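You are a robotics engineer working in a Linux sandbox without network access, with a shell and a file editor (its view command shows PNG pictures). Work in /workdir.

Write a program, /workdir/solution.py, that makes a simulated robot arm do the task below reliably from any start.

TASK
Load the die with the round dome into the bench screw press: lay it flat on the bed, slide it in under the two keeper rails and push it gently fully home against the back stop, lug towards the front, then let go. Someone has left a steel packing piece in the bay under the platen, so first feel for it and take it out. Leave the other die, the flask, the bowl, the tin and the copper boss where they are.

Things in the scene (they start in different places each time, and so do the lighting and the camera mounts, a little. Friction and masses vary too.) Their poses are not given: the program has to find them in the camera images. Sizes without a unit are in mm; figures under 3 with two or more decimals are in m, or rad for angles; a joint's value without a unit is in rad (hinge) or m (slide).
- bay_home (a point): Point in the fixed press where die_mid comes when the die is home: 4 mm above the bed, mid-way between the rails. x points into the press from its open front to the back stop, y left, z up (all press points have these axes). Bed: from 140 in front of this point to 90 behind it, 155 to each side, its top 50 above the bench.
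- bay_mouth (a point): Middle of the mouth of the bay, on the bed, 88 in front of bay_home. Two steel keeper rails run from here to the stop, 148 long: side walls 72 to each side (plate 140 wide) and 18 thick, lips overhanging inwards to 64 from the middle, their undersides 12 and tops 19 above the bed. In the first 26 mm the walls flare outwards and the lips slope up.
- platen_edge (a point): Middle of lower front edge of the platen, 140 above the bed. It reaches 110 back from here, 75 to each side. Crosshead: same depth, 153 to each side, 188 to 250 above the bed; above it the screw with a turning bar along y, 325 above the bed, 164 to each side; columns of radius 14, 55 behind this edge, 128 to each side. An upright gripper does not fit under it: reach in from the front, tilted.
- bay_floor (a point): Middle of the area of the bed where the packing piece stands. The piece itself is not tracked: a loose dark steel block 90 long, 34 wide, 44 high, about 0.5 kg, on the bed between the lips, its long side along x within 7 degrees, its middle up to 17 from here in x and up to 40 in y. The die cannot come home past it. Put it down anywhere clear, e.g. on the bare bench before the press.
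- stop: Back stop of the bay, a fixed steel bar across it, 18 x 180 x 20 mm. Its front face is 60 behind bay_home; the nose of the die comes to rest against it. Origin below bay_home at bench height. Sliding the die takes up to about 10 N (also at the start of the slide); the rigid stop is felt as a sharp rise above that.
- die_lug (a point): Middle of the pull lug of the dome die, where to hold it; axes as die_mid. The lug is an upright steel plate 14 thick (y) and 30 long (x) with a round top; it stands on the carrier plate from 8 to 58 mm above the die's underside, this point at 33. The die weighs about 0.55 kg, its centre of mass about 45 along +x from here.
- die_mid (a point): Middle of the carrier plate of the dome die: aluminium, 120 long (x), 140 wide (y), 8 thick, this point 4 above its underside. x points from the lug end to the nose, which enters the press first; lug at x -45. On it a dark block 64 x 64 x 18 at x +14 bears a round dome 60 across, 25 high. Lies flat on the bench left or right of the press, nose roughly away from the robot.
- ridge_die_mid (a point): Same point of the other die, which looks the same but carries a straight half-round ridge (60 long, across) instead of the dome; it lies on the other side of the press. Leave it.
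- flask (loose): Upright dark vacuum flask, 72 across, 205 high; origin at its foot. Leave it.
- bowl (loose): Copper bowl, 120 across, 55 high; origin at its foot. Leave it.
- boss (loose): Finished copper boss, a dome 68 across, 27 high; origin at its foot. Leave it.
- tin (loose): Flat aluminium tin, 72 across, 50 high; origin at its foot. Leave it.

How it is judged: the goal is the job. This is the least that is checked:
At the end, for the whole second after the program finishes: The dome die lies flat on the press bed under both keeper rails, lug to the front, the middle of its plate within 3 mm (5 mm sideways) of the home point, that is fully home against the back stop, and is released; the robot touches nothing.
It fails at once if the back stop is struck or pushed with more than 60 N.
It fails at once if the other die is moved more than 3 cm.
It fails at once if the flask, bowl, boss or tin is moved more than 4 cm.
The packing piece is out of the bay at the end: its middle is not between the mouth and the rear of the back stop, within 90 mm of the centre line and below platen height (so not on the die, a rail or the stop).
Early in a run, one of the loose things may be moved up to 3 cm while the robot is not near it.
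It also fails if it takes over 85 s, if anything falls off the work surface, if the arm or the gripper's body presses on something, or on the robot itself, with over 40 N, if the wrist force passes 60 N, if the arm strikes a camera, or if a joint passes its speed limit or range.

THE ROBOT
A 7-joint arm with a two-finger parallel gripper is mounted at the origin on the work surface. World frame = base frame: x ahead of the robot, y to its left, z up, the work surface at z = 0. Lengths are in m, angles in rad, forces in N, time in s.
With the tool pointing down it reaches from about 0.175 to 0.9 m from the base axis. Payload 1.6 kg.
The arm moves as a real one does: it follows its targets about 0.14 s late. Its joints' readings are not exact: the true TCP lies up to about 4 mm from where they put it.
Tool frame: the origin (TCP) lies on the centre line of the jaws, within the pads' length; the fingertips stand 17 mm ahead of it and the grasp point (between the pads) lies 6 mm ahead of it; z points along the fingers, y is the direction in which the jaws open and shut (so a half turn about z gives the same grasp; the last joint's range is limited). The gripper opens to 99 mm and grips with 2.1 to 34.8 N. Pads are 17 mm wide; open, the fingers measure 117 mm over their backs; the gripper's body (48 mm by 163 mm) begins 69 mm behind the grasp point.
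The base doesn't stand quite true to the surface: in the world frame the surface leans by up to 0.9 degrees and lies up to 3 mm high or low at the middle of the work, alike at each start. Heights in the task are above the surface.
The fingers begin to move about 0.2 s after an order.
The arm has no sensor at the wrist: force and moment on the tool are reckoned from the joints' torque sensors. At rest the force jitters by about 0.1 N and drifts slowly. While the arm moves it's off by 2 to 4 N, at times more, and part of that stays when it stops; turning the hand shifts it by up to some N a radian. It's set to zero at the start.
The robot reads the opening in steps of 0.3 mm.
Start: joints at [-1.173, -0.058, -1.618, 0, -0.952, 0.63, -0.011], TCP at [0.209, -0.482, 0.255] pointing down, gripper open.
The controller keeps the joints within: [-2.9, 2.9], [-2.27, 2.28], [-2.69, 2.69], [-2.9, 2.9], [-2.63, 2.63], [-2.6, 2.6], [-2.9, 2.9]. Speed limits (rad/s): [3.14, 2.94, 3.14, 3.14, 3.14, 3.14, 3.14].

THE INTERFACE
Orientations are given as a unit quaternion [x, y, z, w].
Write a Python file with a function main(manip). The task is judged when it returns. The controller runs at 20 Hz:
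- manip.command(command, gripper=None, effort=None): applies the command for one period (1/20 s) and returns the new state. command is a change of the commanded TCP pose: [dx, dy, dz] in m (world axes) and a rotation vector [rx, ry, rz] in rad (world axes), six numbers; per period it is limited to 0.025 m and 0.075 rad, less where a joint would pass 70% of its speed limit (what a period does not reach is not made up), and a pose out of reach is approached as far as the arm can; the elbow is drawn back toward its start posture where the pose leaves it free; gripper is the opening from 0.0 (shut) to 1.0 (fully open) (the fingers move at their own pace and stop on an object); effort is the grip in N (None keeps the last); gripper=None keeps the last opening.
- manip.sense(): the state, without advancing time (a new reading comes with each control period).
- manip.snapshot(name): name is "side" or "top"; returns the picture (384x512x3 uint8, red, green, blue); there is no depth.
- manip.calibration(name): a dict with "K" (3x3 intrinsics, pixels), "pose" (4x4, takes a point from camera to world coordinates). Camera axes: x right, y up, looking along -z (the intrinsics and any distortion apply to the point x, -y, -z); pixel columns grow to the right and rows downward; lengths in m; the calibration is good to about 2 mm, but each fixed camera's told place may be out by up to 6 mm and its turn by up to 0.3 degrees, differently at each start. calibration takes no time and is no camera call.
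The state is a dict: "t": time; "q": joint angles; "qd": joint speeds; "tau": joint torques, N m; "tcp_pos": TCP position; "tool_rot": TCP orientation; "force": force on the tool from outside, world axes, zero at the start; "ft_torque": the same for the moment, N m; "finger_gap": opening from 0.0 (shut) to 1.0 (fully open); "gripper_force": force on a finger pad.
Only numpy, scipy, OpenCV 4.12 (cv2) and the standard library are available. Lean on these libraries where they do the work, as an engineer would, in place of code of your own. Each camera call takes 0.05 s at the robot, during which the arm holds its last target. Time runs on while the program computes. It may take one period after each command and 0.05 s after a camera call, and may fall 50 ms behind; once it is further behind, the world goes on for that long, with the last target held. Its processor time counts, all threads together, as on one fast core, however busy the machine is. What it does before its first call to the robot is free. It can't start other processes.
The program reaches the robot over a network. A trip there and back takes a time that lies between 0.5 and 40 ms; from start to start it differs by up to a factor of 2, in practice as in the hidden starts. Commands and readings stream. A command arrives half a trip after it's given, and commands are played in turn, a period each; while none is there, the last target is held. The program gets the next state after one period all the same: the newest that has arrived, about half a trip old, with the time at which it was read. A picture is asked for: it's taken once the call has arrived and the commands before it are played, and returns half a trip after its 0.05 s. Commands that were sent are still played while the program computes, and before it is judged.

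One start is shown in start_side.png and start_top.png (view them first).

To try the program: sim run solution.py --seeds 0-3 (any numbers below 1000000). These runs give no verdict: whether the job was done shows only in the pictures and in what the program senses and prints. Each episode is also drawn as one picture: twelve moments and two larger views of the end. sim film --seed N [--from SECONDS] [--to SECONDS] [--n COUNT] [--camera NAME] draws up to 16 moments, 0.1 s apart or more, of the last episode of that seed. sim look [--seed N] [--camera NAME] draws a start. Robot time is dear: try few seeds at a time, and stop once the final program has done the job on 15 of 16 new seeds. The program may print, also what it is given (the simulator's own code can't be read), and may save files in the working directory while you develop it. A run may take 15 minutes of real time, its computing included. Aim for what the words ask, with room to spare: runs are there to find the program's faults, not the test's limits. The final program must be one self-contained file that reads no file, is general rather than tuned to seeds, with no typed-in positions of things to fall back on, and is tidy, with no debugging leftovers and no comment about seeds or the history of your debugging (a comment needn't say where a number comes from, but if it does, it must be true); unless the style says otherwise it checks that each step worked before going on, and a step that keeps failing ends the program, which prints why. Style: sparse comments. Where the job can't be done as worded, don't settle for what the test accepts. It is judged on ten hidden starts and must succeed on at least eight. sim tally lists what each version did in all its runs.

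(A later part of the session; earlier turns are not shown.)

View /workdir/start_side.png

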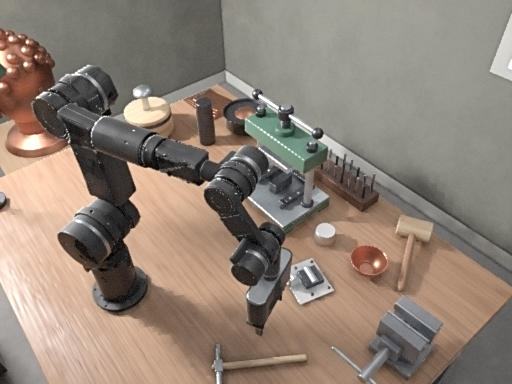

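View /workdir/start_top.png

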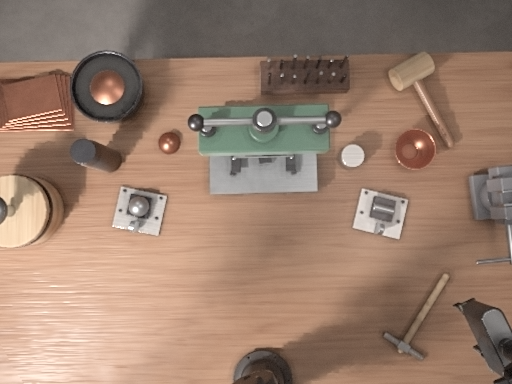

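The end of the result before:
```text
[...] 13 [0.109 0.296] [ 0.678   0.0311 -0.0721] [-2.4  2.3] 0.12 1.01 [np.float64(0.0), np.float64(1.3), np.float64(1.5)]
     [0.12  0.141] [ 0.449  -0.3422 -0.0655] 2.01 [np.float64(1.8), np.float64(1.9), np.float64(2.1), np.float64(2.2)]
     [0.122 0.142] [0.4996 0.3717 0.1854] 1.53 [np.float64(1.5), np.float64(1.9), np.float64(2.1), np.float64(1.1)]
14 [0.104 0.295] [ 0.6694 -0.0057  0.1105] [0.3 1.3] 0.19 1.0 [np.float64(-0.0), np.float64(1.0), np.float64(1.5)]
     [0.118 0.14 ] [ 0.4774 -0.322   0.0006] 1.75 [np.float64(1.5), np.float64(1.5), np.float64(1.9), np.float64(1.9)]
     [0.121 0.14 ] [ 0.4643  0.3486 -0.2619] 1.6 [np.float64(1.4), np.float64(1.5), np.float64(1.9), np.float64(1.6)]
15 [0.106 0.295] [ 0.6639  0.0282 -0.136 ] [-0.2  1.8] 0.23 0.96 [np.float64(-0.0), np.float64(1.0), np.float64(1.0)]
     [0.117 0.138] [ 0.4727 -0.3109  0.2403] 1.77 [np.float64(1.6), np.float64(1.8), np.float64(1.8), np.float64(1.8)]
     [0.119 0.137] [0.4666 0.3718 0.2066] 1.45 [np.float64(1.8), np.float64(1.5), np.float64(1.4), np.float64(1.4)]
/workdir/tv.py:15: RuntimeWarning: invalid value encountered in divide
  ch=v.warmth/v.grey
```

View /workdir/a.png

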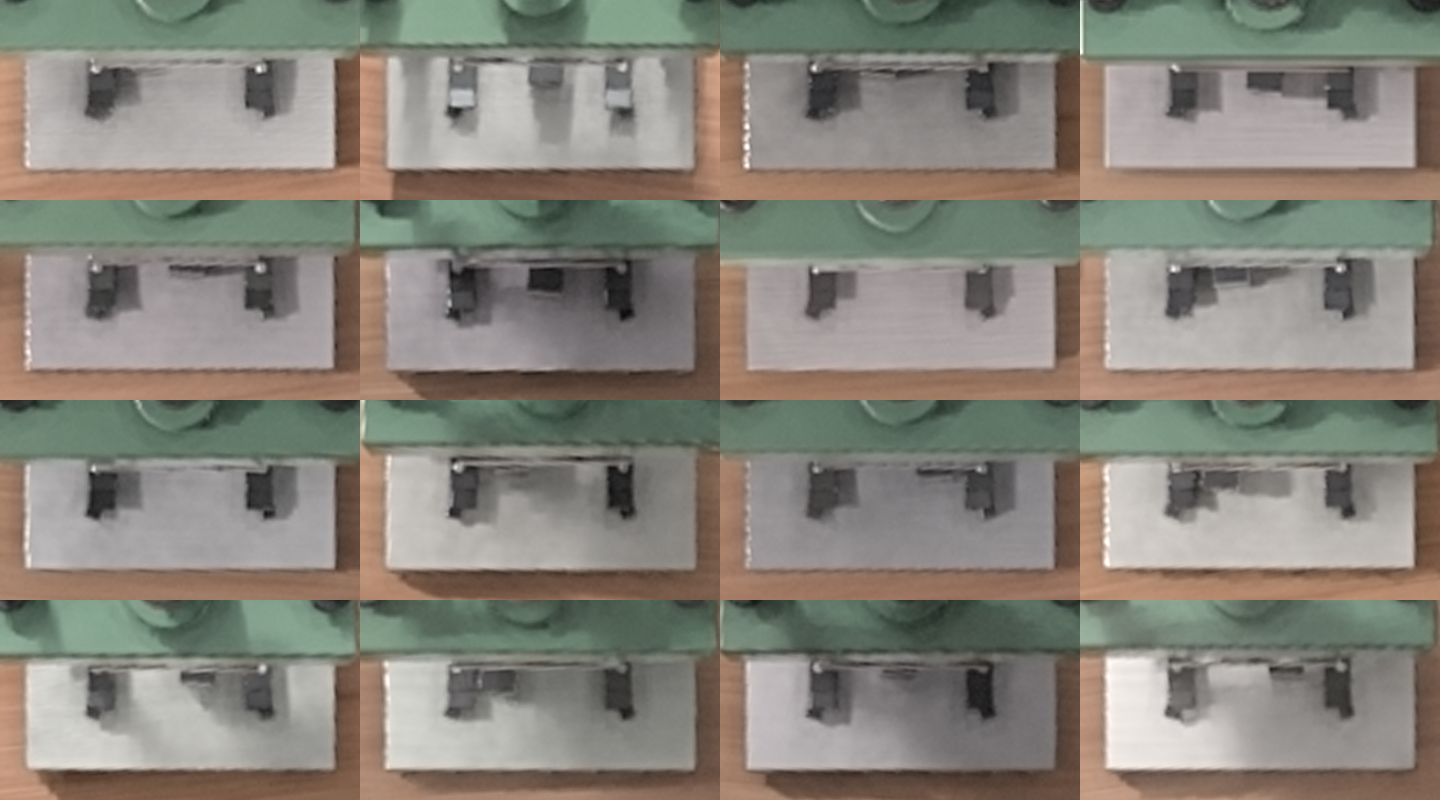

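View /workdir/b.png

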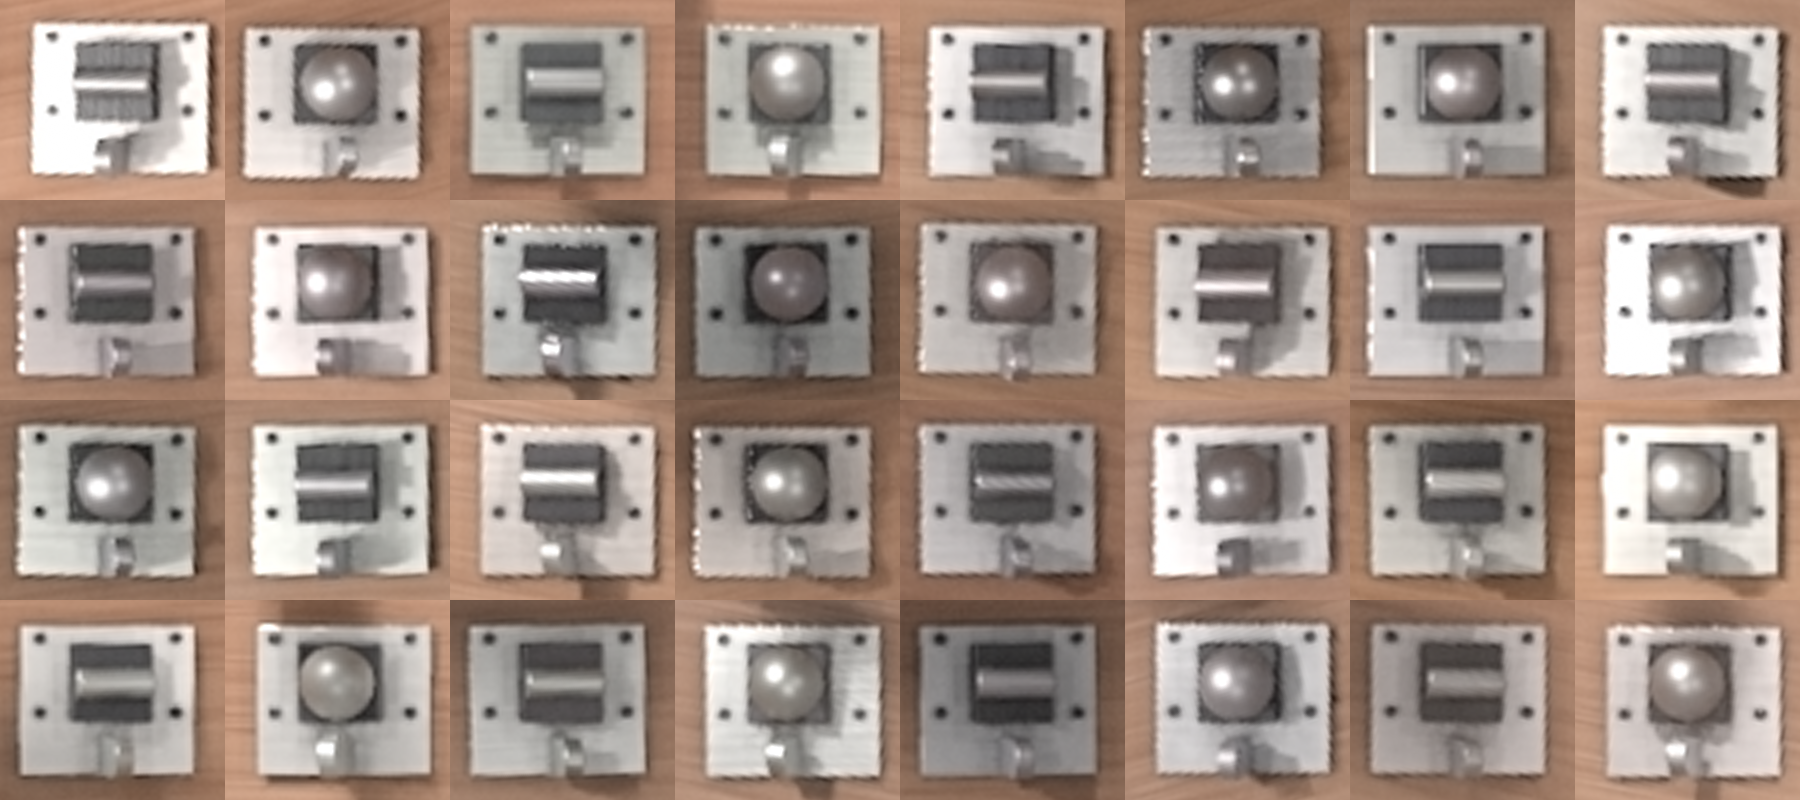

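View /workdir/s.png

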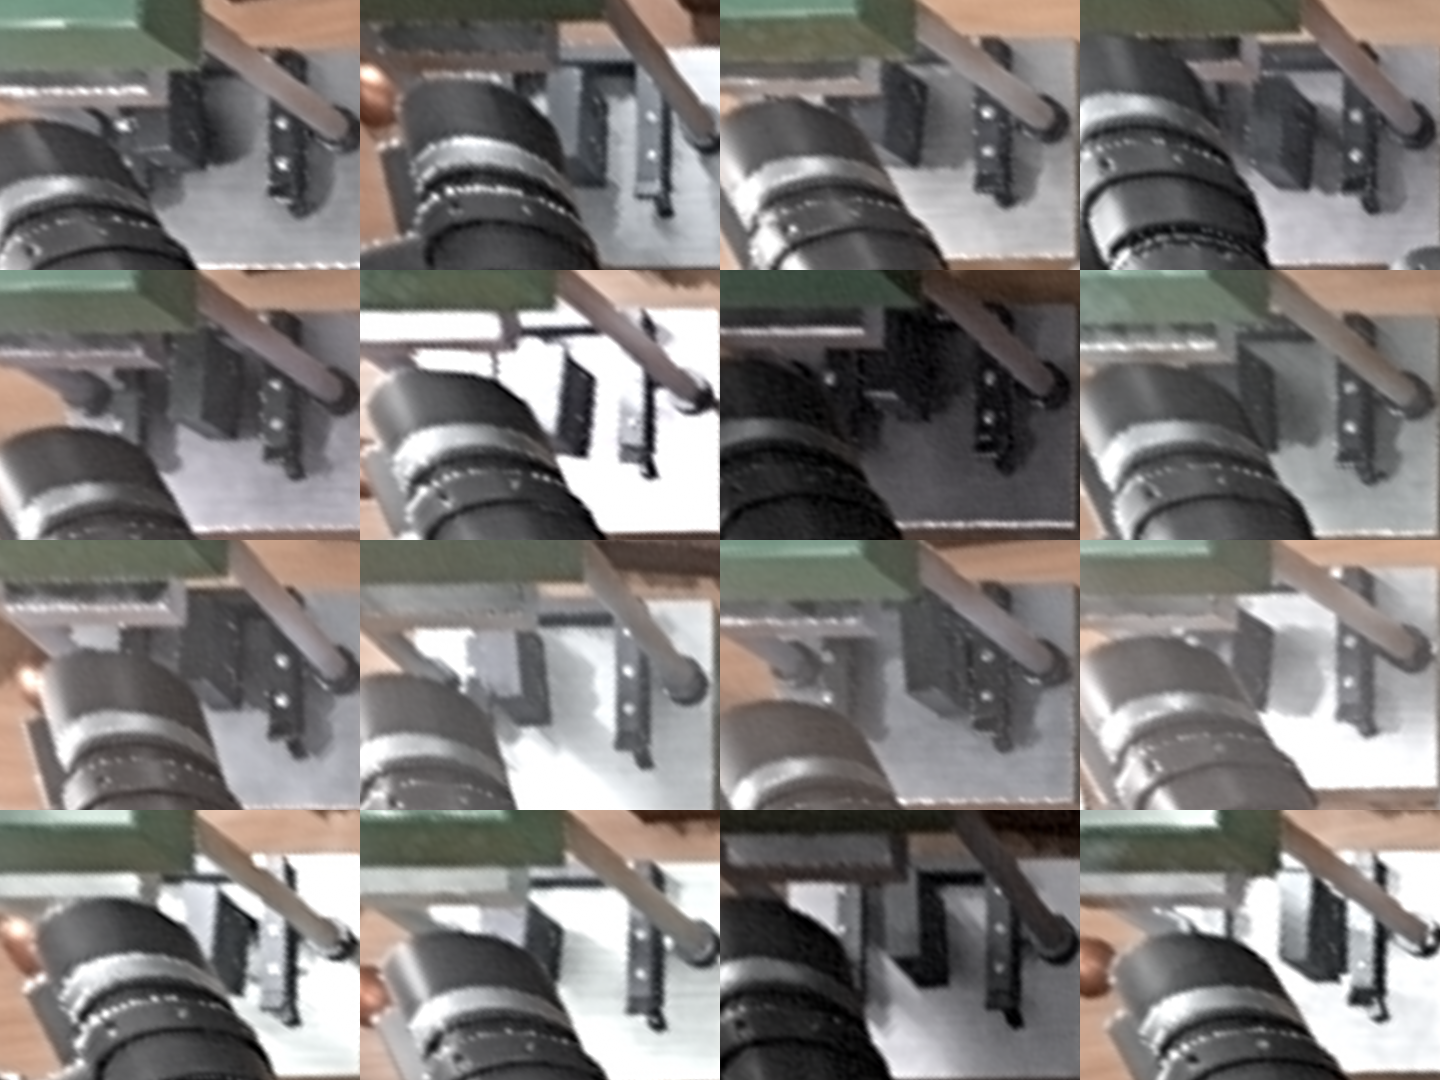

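```bash
cd /workdir; cat vis.py > exp1.py; cat >> exp1.py <<'E'

from scipy.spatial.transform import Rotation as R
import pickle
def tool(yaw,tilt): return R.from_euler('ZY',[yaw,np.pi-tilt])
class Arm:
    def __init__(s,m):
        s.m=m; s.s=m.sense(); s.p=s.s['tcp_pos'].copy(); s.r=R.from_quat(s.s['tool_rot']); s.log=[]; s.tag=''
    def step(s,p=None,r=None,**k):
        p=s.p if p is None else p; r=s.r if r is None else r
        s.s=s.m.command(np.r_[p-s.p,(r*s.r.inv()).as_rotvec()],**k); s.p,s.r=np.array(p),r
        s.log.append(dict(s.s,cp=s.p,cr=r.as_quat(),tag=s.tag))
    def wait(s,t,**k):
        for _ in range(round(t*20)): s.step(**k)
    def move(s,p,r=None,v=.25):
        r=s.r if r is None else r
        p0,r0=s.p,s.r; w=(r*r0.inv()).as_rotvec()
        n=int(20*max(1.57*np.linalg.norm(p-p0)/v,1.57*np.linalg.norm(w)/1.0,.3))
        for u in (1-np.cos(np.arange(1,n+1)/n*np.pi))/2: s.step(p0+u*(p-p0),R.from_rotvec(u*w)*r0)
    def touch(s,d,dist,v=.015,th=8):
        s.wait(.4); f0=s.s['force']
        for _ in range(int(dist/v*20)):
            s.step(s.p+d*v/20)
            if -(s.s['force']-f0)@d>th: break
        s.wait(.5)
def main(m):
    v=View(m.snapshot('top'),m.calibration('top'))
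    mk=cv2.morphologyEx((v.green>8).astype(np.uint8),cv2.MORPH_CLOSE,np.ones((15,15)))
    h,size=min(v.boxes(mk,HEAD_Z),key=lambda b:abs(b[1][0]-.11)+abs(b[1][1]-.306))
    E=[((-.14,-.14),(-.14,.14),(-1,0)),((-.13,.155),(-.07,.155),(0,1)),((-.13,-.155),(-.07,-.155),(0,-1))]
    p,r=v.fit_edges(v.warmth,h,E,BED_Z)
    Rp=R.from_euler('z',p[2]); o=np.r_[p[:2],.05]; P=lambda *x:o+Rp.apply(x)
    a=Arm(m); a.step(gripper=0,effort=20)
    a.tag='go'; a.move(P(-.19,0,.08),tool(p[2],np.radians(58)),.35); a.wait(.6)
    a.tag='go2'; a.move(P(-.125,0,.035))
    a.tag='z'; a.touch(np.array([0,0,-1.]),.04)
    a.tag='up'; a.move(a.p+[0,0,.015]); a.move(P(-.185,0,.03)); a.move(P(-.18,0,-.005))
    a.tag='x'; a.touch(Rp.apply([1,0,0]),.04)
    a.tag='back'; a.move(P(-.185,0,-.005)); a.move(P(-.185,0,.07)); a.wait(.5)
    a.tag='open'; a.wait(1.5,gripper=1)
    a.tag='in'; a.move(P(-.09,0,.068)); a.wait(.5)
    pickle.dump((a.log,p),open('data/e1.pkl','wb'))
E
sim run exp1.py --seeds 0; cat > pl.py <<'E'
import pickle,sys,numpy as np
from scipy.spatial.transform import Rotation as R
np.set_printoptions(precision=1,suppress=True,linewidth=200,floatmode='fixed')
log,p=pickle.load(open(sys.argv[1],'rb'))
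Rp=R.from_euler('z',p[2]).inv(); o=np.r_[p[:2],.05]
t0,t1,k=float(sys.argv[2]),float(sys.argv[3]),int(sys.argv[4])
f=lambda v,n=1:' '.join(f'{x:6.{n}f}' for x in v)
for s in [s for s in log if t0<=s['t']<=t1][::k]:
    print(f"{s['t']:5.2f} {s['tag'][:8]:8}",f(Rp.apply(s['tcp_pos']-o)*1e3),'|e',f(Rp.apply(s['cp']-s['tcp_pos'])*1e3),'|r',f(np.degrees(Rp.apply((R.from_quat(s['cr'])*R.from_quat(s['tool_rot']).inv()).as_rotvec()))),'|F',f(Rp.apply(s['force'])),'|M',f(Rp.apply(s['ft_torque']),2),f"| {s['finger_gap']*99:.1f} {s['gripper_force']:.1f}")
print(' '.join(f'{x:.2f}' for x in np.min([s['q'] for s in log],0)),'/',' '.join(f'{x:.2f}' for x in np.max([s['q'] for s in log],0)))
E
python3 pl.py data/e1.pkl 0 99 2; ls pics
```

```text
seed 0: ran (16.09 s)
  peaks (forces smoothed over 0.04 s; joint_speed as a share of its limit): {'wrist_N': 21.37, 'joint_speed': 0.7}
seed 0 drawn, picture: /workdir/pics/film_18_0.png
1 run
 0.12          -384.0 -526.7  205.0 |e   -0.0    0.0   -0.0 |r    0.0    0.0   -0.0 |F    0.1    0.0   -0.0 |M   0.00  -0.01  -0.00 | 99.0 0.0
 0.22 go       -384.0 -526.7  205.1 |e    0.7    2.0   -0.5 |r   -0.1   -0.2    0.2 |F   -0.1   -0.1   -0.1 |M  -0.03  -0.01  -0.00 | 99.0 0.0
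 0.32 go       -383.9 -526.4  205.0 |e    2.7    7.7   -1.9 |r   -0.3   -0.7    0.7 |F   -0.6   -1.3    0.2 |M  -0.19   0.10   0.04 | 97.2 0.0
 0.42 go       -382.1 -522.9  203.8 |e    4.6   13.9   -2.9 |r   -0.6   -1.3    1.3 |F   -0.2   -1.4   -0.3 |M  -0.19   0.00   0.04 | 76.4 0.0
 0.52 go       -379.2 -514.9  201.7 |e    6.7   19.5   -4.1 |r   -1.0   -1.9    1.9 |F   -1.0   -0.7   -1.4 |M  -0.07   0.14  -0.00 | 50.1 0.0
 0.62 go       -375.0 -503.2  199.3 |e    8.8   24.9   -5.7 |r   -1.3   -2.4    2.4 |F   -0.6   -0.8   -0.8 |M  -0.06   0.09   0.00 | 23.2 0.0
 0.72 go       -369.4 -488.3  196.0 |e   10.7   30.3   -7.3 |r   -1.6   -2.9    3.0 |F   -1.1    0.7   -2.3 |M   0.24   0.15  -0.07 | 3.7 0.0
 0.82 go       -362.7 -469.9  191.8 |e   12.5   35.2   -8.6 |r   -1.9   -3.4    3.5 |F   -1.6    0.4    0.1 |M   0.16   0.29  -0.07 | 0.6 0.0
 0.92 go       -354.8 -448.3  186.8 |e   14.1   39.5   -9.8 |r   -2.1   -3.9    3.9 |F   -1.3   -0.9   -1.6 |M  -0.05   0.27  -0.03 | 0.3 0.0
 1.02 go       -345.8 -424.0  181.2 |e   15.5   43.2  -10.8 |r   -2.3   -4.3    4.3 |F   -1.9   -0.5   -1.4 |M   0.04   0.43  -0.08 | 0.3 0.0
 1.12 go       -336.0 -397.2  175.0 |e   16.7   46.3  -11.7 |r   -2.5   -4.6    4.6 |F   -2.9   -0.1   -2.7 |M   0.14   0.60  -0.11 | 0.3 0.0
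 1.22 go       -325.4 -368.5  168.2 |e   17.6   48.8  -12.3 |r   -2.6   -4.8    4.9 |F   -1.1   -0.4   -2.5 |M   0.09   0.39  -0.06 | 0.3 0.0
 1.32 go       -314.3 -338.2  161.1 |e   18.3   50.6  -12.8 |r   -2.7   -5.0    5.1 |F   -3.7    0.4   -3.3 |M   0.31   0.87  -0.16 | 0.3 0.0
 1.42 go       -302.7 -306.9  153.7 |e   18.6   51.6  -13.1 |r   -2.7   -5.1    5.2 |F   -3.8   -0.2   -3.2 |M   0.21   0.96  -0.22 | 0.3 0.0
 1.52 go       -290.9 -275.0  146.2 |e   18.7   52.1  -13.2 |r   -2.7   -5.1    5.3 |F   -3.7   -0.9   -2.2 |M   0.04   0.97  -0.26 | 0.3 0.0
 1.62 go       -278.6 -242.7  138.7 |e   18.2   51.4  -13.3 |r   -2.7   -4.9    5.3 |F   -2.5   -1.7   -3.0 |M  -0.01   0.87  -0.25 | 0.3 0.0
 1.72 go       -266.9 -211.3  131.2 |e   17.7   50.5  -13.0 |r   -2.6   -4.8    5.2 |F   -3.2   -0.8   -4.9 |M   0.20   1.19  -0.27 | 0.3 0.0
 1.82 go       -255.9 -180.6  123.5 |e   17.4   48.9  -12.2 |r   -2.5   -4.6    5.1 |F   -3.1   -1.7   -4.8 |M   0.09   1.18  -0.33 | 0.3 0.0
 1.92 go       -245.2 -151.6  116.1 |e   16.7   46.9  -11.3 |r   -2.4   -4.4    5.0 |F   -3.2   -1.4   -5.0 |M   0.17   1.32  -0.35 | 0.3 0.0
 2.02 go       -235.3 -124.3  108.8 |e   15.8   44.3   -9.8 |r   -2.2   -4.2    4.8 |F   -5.3   -1.7   -5.2 |M   0.13   1.66  -0.51 | 0.3 0.0
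 2.12 go       -226.2  -99.1  102.3 |e   14.8   40.9   -8.5 |r   -2.0   -3.8    4.4 |F   -5.0   -2.4   -6.1 |M   0.08   1.74  -0.57 | 0.3 0.0
 2.22 go       -218.7  -78.2   97.9 |e   14.1   38.7   -8.6 |r   -2.1   -3.5    4.1 |F   -6.0   -2.8   -6.4 |M   0.05   1.92  -0.69 | 0.3 0.0
 2.32 go       -213.5  -63.3   93.5 |e   14.6   39.2   -7.8 |r   -2.1   -3.6    4.2 |F   -3.8   -2.7   -5.6 |M  -0.01   1.59  -0.58 | 0.3 0.0
 2.42 go       -209.7  -52.6   89.2 |e   15.1   40.2   -6.3 |r   -2.1   -3.8    4.3 |F   -4.5   -3.0   -6.3 |M  -0.01   1.72  -0.63 | 0.3 0.0
 2.52 go       -206.7  -44.9   86.0 |e   15.0   40.4   -4.9 |r   -2.0   -3.7    4.3 |F   -3.5   -3.6   -6.4 |M  -0.06   1.68  -0.65 | 0.3 0.0
 2.62 go       -204.1  -39.5   83.8 |e   13.9   39.0   -3.7 |r   -1.6   -3.5    4.0 |F   -3.3   -3.0   -5.7 |M   0.02   1.59  -0.56 | 0.3 0.0
 2.72 go       -202.4  -33.9   80.3 |e   12.4   33.9   -0.3 |r   -0.9   -3.5    3.4 |F   -4.7   -2.9   -7.6 |M   0.04   1.94  -0.66 | 0.3 0.0
 2.82 go       -201.5  -30.8   79.2 |e   11.5   30.8    0.8 |r   -0.6   -3.5    3.0 |F   -4.3   -3.7   -6.4 |M  -0.05   1.77  -0.72 | 0.3 0.0
 2.92 go       -200.6  -29.6   80.8 |e   10.6   29.6   -0.8 |r   -0.8   -3.2    3.1 |F   -3.7   -3.1   -6.5 |M   0.02   1.72  -0.61 | 0.3 0.0
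 3.02 go       -199.6  -29.2   83.8 |e    9.6   29.2   -3.8 |r   -1.2   -2.9    3.1 |F   -3.8   -3.0   -6.7 |M   0.08   1.79  -0.57 | 0.3 0.0
 3.12 go       -199.2  -29.0   85.0 |e    9.2   29.0   -5.0 |r   -1.3   -2.8    3.1 |F   -2.3   -2.5   -7.2 |M   0.13   1.69  -0.44 | 0.3 0.0
 3.22 go       -199.2  -29.1   84.9 |e    9.2   29.1   -4.9 |r   -1.3   -2.8    3.2 |F   -2.4   -2.8   -6.9 |M   0.10   1.66  -0.51 | 0.3 0.0
 3.32 go2      -199.3  -29.3   84.3 |e   11.3   29.3   -5.7 |r   -1.2   -2.8    3.2 |F   -3.0   -2.9   -6.6 |M   0.06   1.65  -0.52 | 0.3 0.0
 3.42 go2      -198.0  -29.0   83.7 |e   24.3   29.0  -14.9 |r   -1.2   -2.8    3.2 |F   -4.6   -3.2   -6.4 |M   0.04   1.80  -0.63 | 0.3 0.0
 3.52 go2      -188.4  -27.3   80.1 |e   36.6   27.3  -26.5 |r   -1.4   -2.6    3.1 |F   -6.0   -2.4   -5.6 |M   0.06   1.84  -0.59 | 0.3 0.0
 3.62 go2      -170.0  -26.5   70.3 |e   37.4   26.5  -30.0 |r   -1.3   -2.5    3.0 |F   -4.4   -4.8   -7.1 |M  -0.12   1.89  -0.84 | 0.3 0.0
 3.72 go2      -151.0  -27.7   55.5 |e   26.0   27.7  -20.5 |r   -1.1   -2.7    3.1 |F   -3.4   -3.3   -7.5 |M   0.03   1.84  -0.66 | 0.3 0.0
 3.82 z        -140.1  -30.3   42.4 |e   15.1   30.3   -7.4 |r   -0.8   -3.2    3.2 |F   -2.3   -4.3   -6.2 |M  -0.15   1.54  -0.72 | 0.3 0.0
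 3.92 z        -136.6  -31.4   37.7 |e   11.6   31.4   -2.7 |r   -0.8   -3.4    3.3 |F   -4.5   -3.2   -6.4 |M  -0.01   1.75  -0.63 | 0.3 0.0
 4.02 z        -134.8  -29.9   38.7 |e    9.8   29.9   -3.7 |r   -1.0   -3.2    3.3 |F   -5.5   -2.0   -5.7 |M   0.11   1.79  -0.56 | 0.3 0.0
 4.12 z        -133.8  -28.6   40.4 |e    8.8   28.6   -5.4 |r   -1.1   -3.0    3.2 |F   -4.3   -2.7   -6.0 |M   0.07   1.75  -0.57 | 0.3 0.0
 4.22 z        -133.4  -28.1   40.9 |e    8.4   28.1   -7.4 |r   -1.1   -2.9    3.2 |F   -4.0   -2.2   -6.1 |M   0.11   1.73  -0.49 | 0.3 0.0
 4.32 z        -132.4  -27.7   41.8 |e    7.4   27.7   -9.8 |r   -1.2   -2.8    3.2 |F   -3.8   -2.4   -6.8 |M   0.12   1.80  -0.55 | 0.3 0.0
 4.42 z        -132.7  -28.2   39.0 |e    7.7   28.2   -8.5 |r   -1.1   -3.0    3.2 |F   -4.7   -2.7   -7.5 |M   0.09   1.97  -0.62 | 0.3 0.0
 4.52 z        -133.2  -27.8   36.3 |e    8.2   27.8   -7.3 |r   -1.0   -3.2    3.2 |F   -4.1   -3.7   -5.7 |M  -0.08   1.62  -0.70 | 0.3 0.0
 4.62 z        -132.9  -27.5   35.4 |e    7.9   27.5   -7.9 |r   -1.0   -3.2    3.2 |F   -4.6   -3.7   -5.5 |M  -0.08   1.68  -0.70 | 0.3 0.0
 4.72 z        -132.3  -27.6   34.9 |e    7.3   27.6   -8.9 |r   -1.0   -3.1    3.2 |F   -4.4   -3.3   -5.2 |M  -0.06   1.63  -0.66 | 0.3 0.0
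 4.82 z        -132.0  -27.3   33.7 |e    7.0   27.3   -9.2 |r   -1.0   -3.2    3.3 |F   -4.5   -3.5   -5.9 |M  -0.06   1.74  -0.70 | 0.3 0.0
 4.92 z        -131.7  -27.2   32.4 |e    6.7   27.2   -9.4 |r   -1.0   -3.2    3.3 |F   -4.2   -3.2   -6.0 |M  -0.03   1.75  -0.66 | 0.3 0.0
 5.02 z        -131.4  -27.0   31.1 |e    6.4   27.0   -9.6 |r   -1.0   -3.3    3.3 |F   -5.2   -3.4   -6.6 |M   0.02   1.92  -0.71 | 0.3 0.0
 5.12 z        -131.1  -26.7   29.8 |e    6.1   26.7   -9.8 |r   -1.0   -3.3    3.3 |F   -4.9   -3.8   -6.0 |M  -0.06   1.80  -0.75 | 0.3 0.0
 5.22 z        -130.8  -26.5   28.6 |e    5.8   26.5  -10.1 |r   -0.9   -3.3    3.4 |F   -5.1   -4.4   -4.9 |M  -0.17   1.69  -0.83 | 0.3 0.0
 5.32 z        -130.5  -26.2   27.3 |e    5.5   26.2  -10.3 |r   -0.9   -3.4    3.4 |F   -4.5   -3.8   -6.2 |M  -0.05   1.76  -0.71 | 0.3 0.0
 5.42 z        -130.2  -25.9   26.1 |e    5.2   25.9  -10.6 |r   -0.9   -3.4    3.4 |F   -4.8   -3.7   -5.7 |M  -0.08   1.72  -0.74 | 0.3 0.0
 5.52 z        -129.9  -25.6   24.8 |e    4.9   25.6  -10.8 |r   -0.9   -3.4    3.4 |F   -4.3   -4.2   -5.9 |M  -0.11   1.70  -0.76 | 0.3 0.0
 5.62 z        -129.7  -25.3   23.4 |e    4.7   25.3  -10.9 |r   -0.9   -3.5    3.4 |F   -5.0   -3.7   -5.7 |M  -0.08   1.78  -0.75 | 0.3 0.0
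 5.72 z        -129.4  -24.9   22.0 |e    4.4   24.9  -11.0 |r   -0.9   -3.5    3.4 |F   -3.7   -4.0   -6.6 |M  -0.09   1.70  -0.74 | 0.3 0.0
 5.82 z        -127.4  -26.9   24.4 |e    2.4   26.9  -14.9 |r   -1.0   -3.2    3.7 |F   -4.5   -2.2   -5.4 |M   0.13   1.81  -0.57 | 0.3 0.0
 5.92 z        -128.1  -30.1   19.3 |e    3.1   30.1  -11.3 |r   -0.4   -3.5    3.8 |F   -3.1   -4.2   -6.0 |M  -0.07   1.39  -0.68 | 0.3 0.9
 6.02 z        -127.1  -30.2   18.7 |e    2.1   30.2  -11.5 |r   -0.2   -3.4    3.8 |F  -20.0    1.6   11.3 |M   0.40   0.91  -0.10 | 0.3 8.9
 6.12 z        -126.6  -30.3   18.9 |e    1.6   30.3  -11.7 |r   -0.3   -3.3    3.9 |F  -14.2   -1.0    4.2 |M   0.22   1.33  -0.43 | 0.3 5.6
 6.22 z        -126.4  -30.3   18.9 |e    1.4   30.3  -11.7 |r   -0.4   -3.3    3.9 |F  -13.5   -1.3    3.4 |M   0.18   1.36  -0.44 | 0.3 5.1
 6.32 z        -126.4  -30.3   18.9 |e    1.4   30.3  -11.7 |r   -0.4   -3.3    3.9 |F  -13.6   -1.3    3.3 |M   0.19   1.40  -0.45 | 0.3 5.1
 6.42 z        -126.4  -30.3   18.9 |e    1.4   30.3  -11.7 |r   -0.4   -3.3    3.9 |F  -13.7   -1.3    3.2 |M   0.18   1.40  -0.45 | 0.3 5.1
 6.52 up       -126.4  -30.3   18.9 |e    1.4   30.3  -10.7 |r   -0.4   -3.3    3.9 |F  -13.7   -1.4    3.3 |M   0.15   1.40  -0.46 | 0.3 5.1
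 6.62 up       -126.6  -30.4   19.0 |e    1.6   30.4   -4.2 |r   -0.3   -3.3    3.9 |F   -8.4    0.8    1.8 |M   0.40   1.01  -0.11 | 0.3 4.3
 6.72 up       -128.0  -31.1   19.8 |e    3.0   31.1    1.4 |r   -0.2   -3.7    3.9 |F   -4.1   -2.1   -7.3 |M   0.20   1.82  -0.46 | 0.3 0.0
 6.82 up       -128.6  -31.8   24.5 |e    0.6   31.8   -1.8 |r   -0.3   -3.8    4.0 |F   -5.4   -3.1   -7.3 |M   0.11   1.99  -0.67 | 0.3 0.0
 6.92 up       -129.2  -31.4   30.1 |e  -19.2   31.4   -4.9 |r   -0.3   -3.6    4.0 |F   -3.9   -2.7   -5.3 |M   0.08   1.66  -0.57 | 0.3 0.0
 7.02 up       -139.7  -31.8   34.3 |e  -34.0   31.8   -5.8 |r   -0.3   -3.6    4.2 |F   -3.2   -3.9   -7.6 |M   0.04   1.82  -0.68 | 0.3 0.0
 7.12 up       -157.7  -29.5   41.6 |e  -27.3   29.5  -11.6 |r   -0.4   -3.8    4.5 |F   -4.3   -2.3   -5.6 |M   0.12   1.65  -0.52 | 0.3 0.0
 7.22 up       -172.0  -24.3   47.5 |e  -11.8   24.3  -26.3 |r   -0.5   -3.9    4.3 |F   -4.6   -1.7   -6.2 |M   0.20   1.71  -0.44 | 0.3 0.0
 7.32 up       -175.7  -20.9   47.6 |e   -5.6   20.9  -43.9 |r   -0.7   -4.0    4.4 |F   -3.9   -4.3   -6.2 |M  -0.05   1.67  -0.72 | 0.3 0.0
 7.42 up       -172.8  -18.8   39.4 |e   -7.2   18.8  -44.4 |r   -0.5   -4.2    4.5 |F   -4.4   -4.2   -5.7 |M  -0.11   1.69  -0.79 | 0.3 0.0
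 7.52 x        -171.6  -18.6   24.9 |e   -8.4   18.6  -29.9 |r    0.2   -5.1    4.6 |F   -3.2   -1.9   -6.2 |M   0.15   1.57  -0.44 | 0.3 0.0
 7.62 x        -172.1  -19.5   17.4 |e   -7.9   19.5  -22.4 |r    0.5   -5.6    4.8 |F   -3.4   -2.4   -6.9 |M   0.15   1.65  -0.48 | 0.3 0.0
 7.72 x        -170.8  -18.5   18.8 |e   -9.2   18.5  -23.8 |r    0.3   -5.3    4.8 |F   -3.2   -2.1   -7.0 |M   0.20   1.70  -0.48 | 0.3 0.0
 7.82 x        -169.8  -17.5   21.1 |e  -10.2   17.5  -26.1 |r    0.0   -5.1    4.8 |F   -3.3   -2.6   -6.5 |M   0.11   1.65  -0.55 | 0.3 0.0
 7.92 x        -169.5  -17.2   21.5 |e   -9.0   17.2  -26.5 |r   -0.1   -5.0    4.8 |F   -3.2   -2.1   -6.2 |M   0.14   1.59  -0.47 | 0.3 0.0
 8.02 x        -169.0  -17.0   21.2 |e   -8.0   17.0  -26.2 |r   -0.0   -5.0    4.8 |F   -3.4   -2.7   -5.8 |M   0.09   1.58  -0.52 | 0.3 0.0
 8.12 x        -167.7  -17.1   20.8 |e   -7.8   17.1  -25.8 |r    0.0   -5.1    4.8 |F   -3.4   -2.3   -5.9 |M   0.11   1.57  -0.49 | 0.3 0.0
 8.22 x        -166.3  -17.2   20.4 |e   -7.7   17.2  -25.4 |r    0.0   -5.1    4.8 |F   -4.1   -2.8   -5.5 |M   0.06   1.61  -0.56 | 0.3 0.0
 8.32 x        -164.8  -17.3   20.2 |e   -7.7   17.3  -25.2 |r    0.1   -5.1    4.8 |F   -4.6   -3.1   -4.8 |M  -0.05   1.60  -0.67 | 0.3 0.0
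 8.42 x        -163.3  -17.4   20.2 |e   -7.7   17.4  -25.2 |r    0.1   -5.1    4.8 |F   -5.2   -3.5   -5.0 |M  -0.07   1.67  -0.74 | 0.3 0.0
 8.52 x        -161.8  -17.4   20.2 |e   -7.7   17.4  -25.2 |r    0.1   -5.1    4.8 |F   -4.3   -3.5   -5.3 |M  -0.06   1.58  -0.68 | 0.3 0.0
 8.62 x        -160.3  -17.3   20.2 |e   -7.7   17.3  -25.2 |r    0.1   -5.1    4.8 |F   -4.5   -3.9   -5.8 |M  -0.04   1.69  -0.69 | 0.3 0.0
 8.72 x        -158.8  -17.3   20.2 |e   -7.7   17.3  -25.2 |r    0.1   -5.1    4.8 |F   -4.5   -3.5   -5.6 |M  -0.02   1.69  -0.69 | 0.3 0.0
 8.82 x        -157.3  -17.3   20.2 |e   -7.7   17.3  -25.2 |r    0.1   -5.1    4.8 |F   -4.9   -2.8   -6.1 |M   0.07   1.73  -0.63 | 0.3 0.0
 8.92 x        -155.8  -17.3   20.2 |e   -7.7   17.3  -25.2 |r    0.1   -5.1    4.8 |F   -4.6   -3.2   -5.7 |M   0.02   1.68  -0.65 | 0.3 0.0
 9.02 x        -154.3  -17.3   20.2 |e   -7.7   17.3  -25.2 |r    0.1   -5.1    4.8 |F   -5.4   -4.0   -5.8 |M  -0.09   1.82  -0.83 | 0.3 0.0
 9.12 x        -152.8  -17.3   20.2 |e   -7.7   17.3  -25.2 |r    0.1   -5.1    4.8 |F   -5.4   -4.5   -6.0 |M  -0.11   1.82  -0.86 | 0.3 0.0
 9.22 x        -151.3  -17.3   20.2 |e   -7.7   17.3  -25.2 |r    0.1   -5.1    4.8 |F   -5.2   -4.2   -5.4 |M  -0.09   1.74  -0.81 | 0.3 0.0
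 9.32 x        -149.8  -17.3   20.2 |e   -7.7   17.3  -25.2 |r    0.1   -5.1    4.8 |F   -4.9   -3.5   -4.8 |M  -0.07   1.61  -0.71 | 0.3 0.0
 9.42 x        -148.3  -17.3   20.2 |e   -7.7   17.3  -25.2 |r    0.1   -5.1    4.8 |F   -4.6   -3.7   -6.1 |M  -0.04   1.74  -0.74 | 0.3 0.0
 9.52 x        -146.8  -17.3   20.2 |e   -7.7   17.3  -25.2 |r    0.1   -5.1    4.8 |F   -4.2   -3.9   -6.6 |M  -0.02   1.74  -0.72 | 0.3 0.0
 9.62 x        -145.3  -17.3   20.2 |e   -7.7   17.3  -25.2 |r    0.1   -5.1    4.8 |F   -4.5   -4.1   -6.1 |M  -0.08   1.73  -0.78 | 0.3 0.0
 9.72 x        -143.8  -17.3   20.2 |e   -7.7   17.3  -25.2 |r    0.1   -5.1    4.8 |F   -4.6   -4.9   -6.3 |M  -0.16   1.75  -0.87 | 0.3 0.0
 9.82 x        -142.3  -17.3   20.2 |e   -7.7   17.3  -25.2 |r    0.1   -5.1    4.8 |F   -4.0   -4.6   -5.5 |M  -0.16   1.60  -0.81 | 0.3 0.0
 9.92 x        -140.8  -17.3   20.2 |e   -7.7   17.3  -25.2 |r    0.1   -5.1    4.8 |F   -4.2   -4.7   -4.3 |M  -0.25   1.43  -0.83 | 0.3 0.0
10.02 x        -139.3  -17.3   20.2 |e   -7.7   17.3  -25.2 |r    0.1   -5.1    4.8 |F   -5.3   -5.3   -5.1 |M  -0.25   1.69  -0.97 | 0.3 0.0
10.12 x        -137.8  -17.3   20.2 |e   -7.7   17.3  -25.2 |r    0.1   -5.1    4.8 |F   -4.3   -3.5   -5.0 |M  -0.04   1.59  -0.69 | 0.3 0.0
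10.22 x        -136.3  -17.3   20.2 |e   -7.7   17.3  -25.2 |r    0.1   -5.1    4.8 |F   -4.3   -4.1   -5.6 |M  -0.09   1.64  -0.75 | 0.3 0.0
10.32 x        -134.8  -17.3   20.2 |e   -7.7   17.3  -25.2 |r    0.1   -5.1    4.8 |F   -4.0   -4.3   -5.3 |M  -0.12   1.56  -0.75 | 0.3 0.0
10.42 x        -133.3  -17.3   20.2 |e   -7.7   17.3  -25.2 |r    0.1   -5.1    4.8 |F   -4.3   -3.6   -5.2 |M  -0.06   1.60  -0.69 | 0.3 0.0
10.52 x        -131.8  -17.3   20.2 |e   -8.4   17.3  -25.2 |r    0.1   -5.1    4.8 |F   -4.6   -2.7   -6.0 |M   0.08   1.73  -0.61 | 0.3 0.0
10.62 x        -130.6  -17.4   20.2 |e   -9.6   17.4  -25.2 |r    0.1   -5.1    4.8 |F   -4.5   -3.0   -5.3 |M   0.03   1.65  -0.65 | 0.3 0.0
10.72 x        -130.3  -17.4   20.1 |e   -9.9   17.4  -25.1 |r    0.1   -5.2    4.8 |F   -4.2   -3.2   -5.1 |M  -0.02   1.58  -0.64 | 0.3 0.0
10.82 x        -130.3  -17.4   20.1 |e   -9.9   17.4  -25.1 |r    0.1   -5.2    4.8 |F   -4.3   -3.1   -5.2 |M  -0.03   1.57  -0.64 | 0.3 0.0
10.92 x        -130.3  -17.3   20.1 |e  -10.0   17.3  -25.1 |r    0.1   -5.2    4.8 |F   -4.3   -3.0   -5.1 |M   0.00   1.59  -0.62 | 0.3 0.0
11.02 back     -130.3  -17.3   20.1 |e  -13.0   17.3  -25.1 |r    0.1   -5.2    4.8 |F   -4.3   -3.1   -5.2 |M  -0.00   1.60  -0.63 | 0.3 0.0
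11.12 back     -131.3  -17.4   20.4 |e  -31.4   17.4  -25.4 |r    0.1   -5.1    4.8 |F   -4.0   -3.8   -6.0 |M  -0.03   1.71  -0.74 | 0.3 0.0
11.22 back     -142.4  -18.2   20.1 |e  -39.6   18.2  -25.1 |r    0.1   -5.2    5.0 |F   -4.3   -3.7   -7.5 |M   0.03   1.84  -0.76 | 0.3 0.0
11.32 back     -160.6  -17.8   20.2 |e  -24.4   17.8  -22.9 |r    0.0   -5.2    4.9 |F   -4.3   -3.9   -6.8 |M   0.01   1.71  -0.66 | 0.3 0.0
11.42 back     -171.1  -16.2   22.3 |e  -13.9   16.2   -8.5 |r    0.1   -5.2    4.7 |F   -4.4   -3.2   -7.1 |M   0.07   1.74  -0.61 | 0.3 0.0
11.52 back     -175.1  -17.7   29.4 |e   -9.9   17.7    9.6 |r    0.6   -5.5    4.6 |F   -4.3   -3.2   -7.4 |M   0.07   1.76  -0.61 | 0.3 0.0
11.62 back     -175.3  -19.0   48.5 |e   -9.7   19.0   12.8 |r    0.6   -5.5    4.8 |F   -4.9   -3.4   -6.4 |M   0.04   1.74  -0.67 | 0.3 0.0
11.72 back     -173.4  -17.8   73.9 |e  -11.6   17.8   -3.9 |r    0.2   -5.2    5.0 |F   -2.5   -3.1   -5.7 |M   0.07   1.46  -0.51 | 0.3 0.0
11.82 back     -171.8  -15.2   92.9 |e  -13.2   15.2  -22.9 |r   -0.3   -4.8    5.0 |F   -3.7   -2.5   -5.6 |M   0.15   1.68  -0.54 | 0.3 0.0
11.92 back     -172.4  -14.8   97.5 |e  -12.6   14.8  -27.5 |r   -0.2   -4.9    4.9 |F   -2.5   -2.6   -6.2 |M   0.14   1.56  -0.48 | 0.3 0.0
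12.02 back     -174.1  -16.0   95.7 |e  -10.9   16.0  -25.7 |r    0.1   -5.2    4.8 |F   -3.6   -4.5   -7.4 |M  -0.04   1.75  -0.75 | 0.3 0.0
12.12 back     -174.7  -16.8   94.9 |e  -10.3   16.8  -24.9 |r    0.2   -5.3    4.9 |F   -3.4   -3.3   -6.5 |M   0.04   1.64  -0.61 | 0.3 0.0
12.22 back     -174.8  -16.9   94.8 |e  -10.2   16.9  -24.8 |r    0.2   -5.3    4.9 |F   -3.8   -3.3   -6.7 |M   0.06   1.70  -0.63 | 0.3 0.0
12.32 open     -174.5  -16.7   95.3 |e  -10.5   16.7  -25.3 |r    0.2   -5.3    4.9 |F   -4.1   -2.7   -6.5 |M   0.13   1.73  -0.59 | 0.3 0.0
12.42 open     -174.3  -16.5   95.7 |e  -10.7   16.5  -25.7 |r    0.2   -5.3    4.9 |F   -4.9   -3.0   -6.3 |M   0.07   1.76  -0.65 | 0.3 0.0
12.52 open     -174.2  -16.4   95.9 |e  -10.8   16.4  -25.9 |r    0.1   -5.3    4.9 |F   -4.0   -2.8   -6.3 |M   0.09   1.69  -0.59 | 11.3 0.0
12.62 open     -174.2  -16.4   96.0 |e  -10.8   16.4  -26.0 |r    0.1   -5.2    4.9 |F   -4.0   -2.7   -6.1 |M   0.09   1.69  -0.57 | 36.1 0.0
12.72 open     -174.1  -16.4   96.0 |e  -10.9   16.4  -26.0 |r    0.1   -5.2    4.9 |F   -4.1   -2.6   -6.3 |M   0.11   1.68  -0.56 | 62.7 0.0
12.82 open     -174.1  -16.3   96.1 |e  -10.9   16.3  -26.1 |r    0.1   -5.2    4.9 |F   -3.9   -2.5   -6.3 |M   0.14   1.66  -0.52 | 89.2 0.0
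12.92 open     -174.1  -16.3   96.2 |e  -10.9   16.3  -26.2 |r    0.1   -5.2    4.9 |F   -4.0   -2.8   -6.1 |M   0.09   1.66  -0.57 | 97.8 0.0
13.02 open     -174.0  -16.2   96.2 |e  -11.0   16.2  -26.2 |r    0.1   -5.2    4.9 |F   -3.5   -2.8   -6.0 |M   0.08   1.63  -0.57 | 98.7 0.0
13.12 open     -174.0  -16.2   96.3 |e  -11.0   16.2  -26.3 |r    0.1   -5.2    4.9 |F   -3.6   -2.8   -5.9 |M   0.08   1.59  -0.55 | 99.0 0.0
13.22 open     -173.9  -16.1   96.4 |e  -11.1   16.1  -26.4 |r    0.1   -5.2    4.9 |F   -3.7   -2.9   -5.9 |M   0.07   1.60  -0.57 | 99.0 0.0
13.32 open     -173.9  -16.1   96.4 |e  -11.1   16.1  -26.4 |r    0.1   -5.2    4.9 |F   -3.8   -3.2   -5.9 |M   0.04   1.64  -0.61 | 99.0 0.0
13.42 open     -174.0  -16.2   96.2 |e  -11.0   16.2  -26.2 |r    0.1   -5.2    4.9 |F   -4.5   -2.8   -5.8 |M   0.07   1.69  -0.61 | 99.0 0.0
13.52 open     -174.1  -16.3   96.2 |e  -10.9   16.3  -26.2 |r    0.1   -5.2    4.9 |F   -4.7   -2.6   -5.7 |M   0.07   1.72  -0.61 | 99.0 0.0
13.62 open     -174.1  -16.3   96.1 |e  -10.9   16.3  -26.1 |r    0.1   -5.2    4.9 |F   -4.6   -2.8   -5.8 |M   0.07   1.71  -0.62 | 99.0 0.0
13.72 open     -174.1  -16.3   96.1 |e  -10.9   16.3  -26.1 |r    0.1   -5.2    4.9 |F   -4.6   -2.9   -5.9 |M   0.06   1.71  -0.63 | 99.0 0.0
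13.82 in       -174.0  -16.3   96.1 |e   -3.5   16.3  -26.2 |r    0.1   -5.2    4.9 |F   -4.6   -2.9   -5.7 |M   0.05   1.70  -0.63 | 99.0 0.0
13.92 in       -170.7  -16.3   95.7 |e   13.5   16.3  -26.3 |r    0.0   -5.3    4.8 |F   -6.6   -3.7   -6.1 |M  -0.02   1.86  -0.77 | 99.0 0.0
14.02 in       -156.9  -15.5   96.6 |e   26.1   15.5  -27.8 |r   -0.1   -5.1    4.8 |F   -4.7   -2.8   -7.2 |M   0.16   1.87  -0.59 | 99.0 0.0
14.12 in       -134.7  -15.4   96.2 |e   28.3   15.4  -27.8 |r    0.0   -5.1    4.8 |F   -4.7   -3.2   -5.7 |M   0.04   1.73  -0.64 | 99.0 0.0
14.22 in       -110.4  -16.0   94.3 |e   18.5   16.0  -26.2 |r    0.1   -5.3    4.9 |F   -4.9   -3.3   -6.0 |M   0.04   1.78  -0.71 | 99.0 0.0
14.32 in        -91.2  -16.9   92.4 |e    1.2   16.9  -24.4 |r    0.2   -5.4    5.0 |F   -3.9   -3.5   -5.8 |M  -0.02   1.65  -0.70 | 99.0 0.0
14.42 in        -82.1  -17.5   91.5 |e   -7.9   17.5  -23.5 |r    0.3   -5.5    5.0 |F   -3.3   -3.9   -5.5 |M  -0.09   1.57  -0.74 | 99.0 0.0
14.52 in        -79.9  -17.5   91.9 |e  -10.1   17.5  -23.9 |r    0.3   -5.4    5.0 |F   -4.3   -4.1   -5.8 |M  -0.09   1.65  -0.76 | 99.0 0.0
14.62 in        -78.9  -16.9   93.5 |e  -11.1   16.9  -25.5 |r    0.2   -5.3    4.9 |F   -4.3   -4.4   -6.5 |M  -0.06   1.77  -0.80 | 99.0 0.0
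14.72 in        -78.6  -16.6   94.1 |e  -11.4   16.6  -26.1 |r    0.1   -5.2    4.9 |F   -4.4   -3.8   -7.0 |M   0.05   1.87  -0.71 | 99.0 0.0
-1.17 -1.07 -2.69 -2.07 -1.57 -0.92 -0.15 / 0.61 -0.06 -1.62 0.20 -0.87 0.63 2.46
film_18_0.png
look_1.png
```

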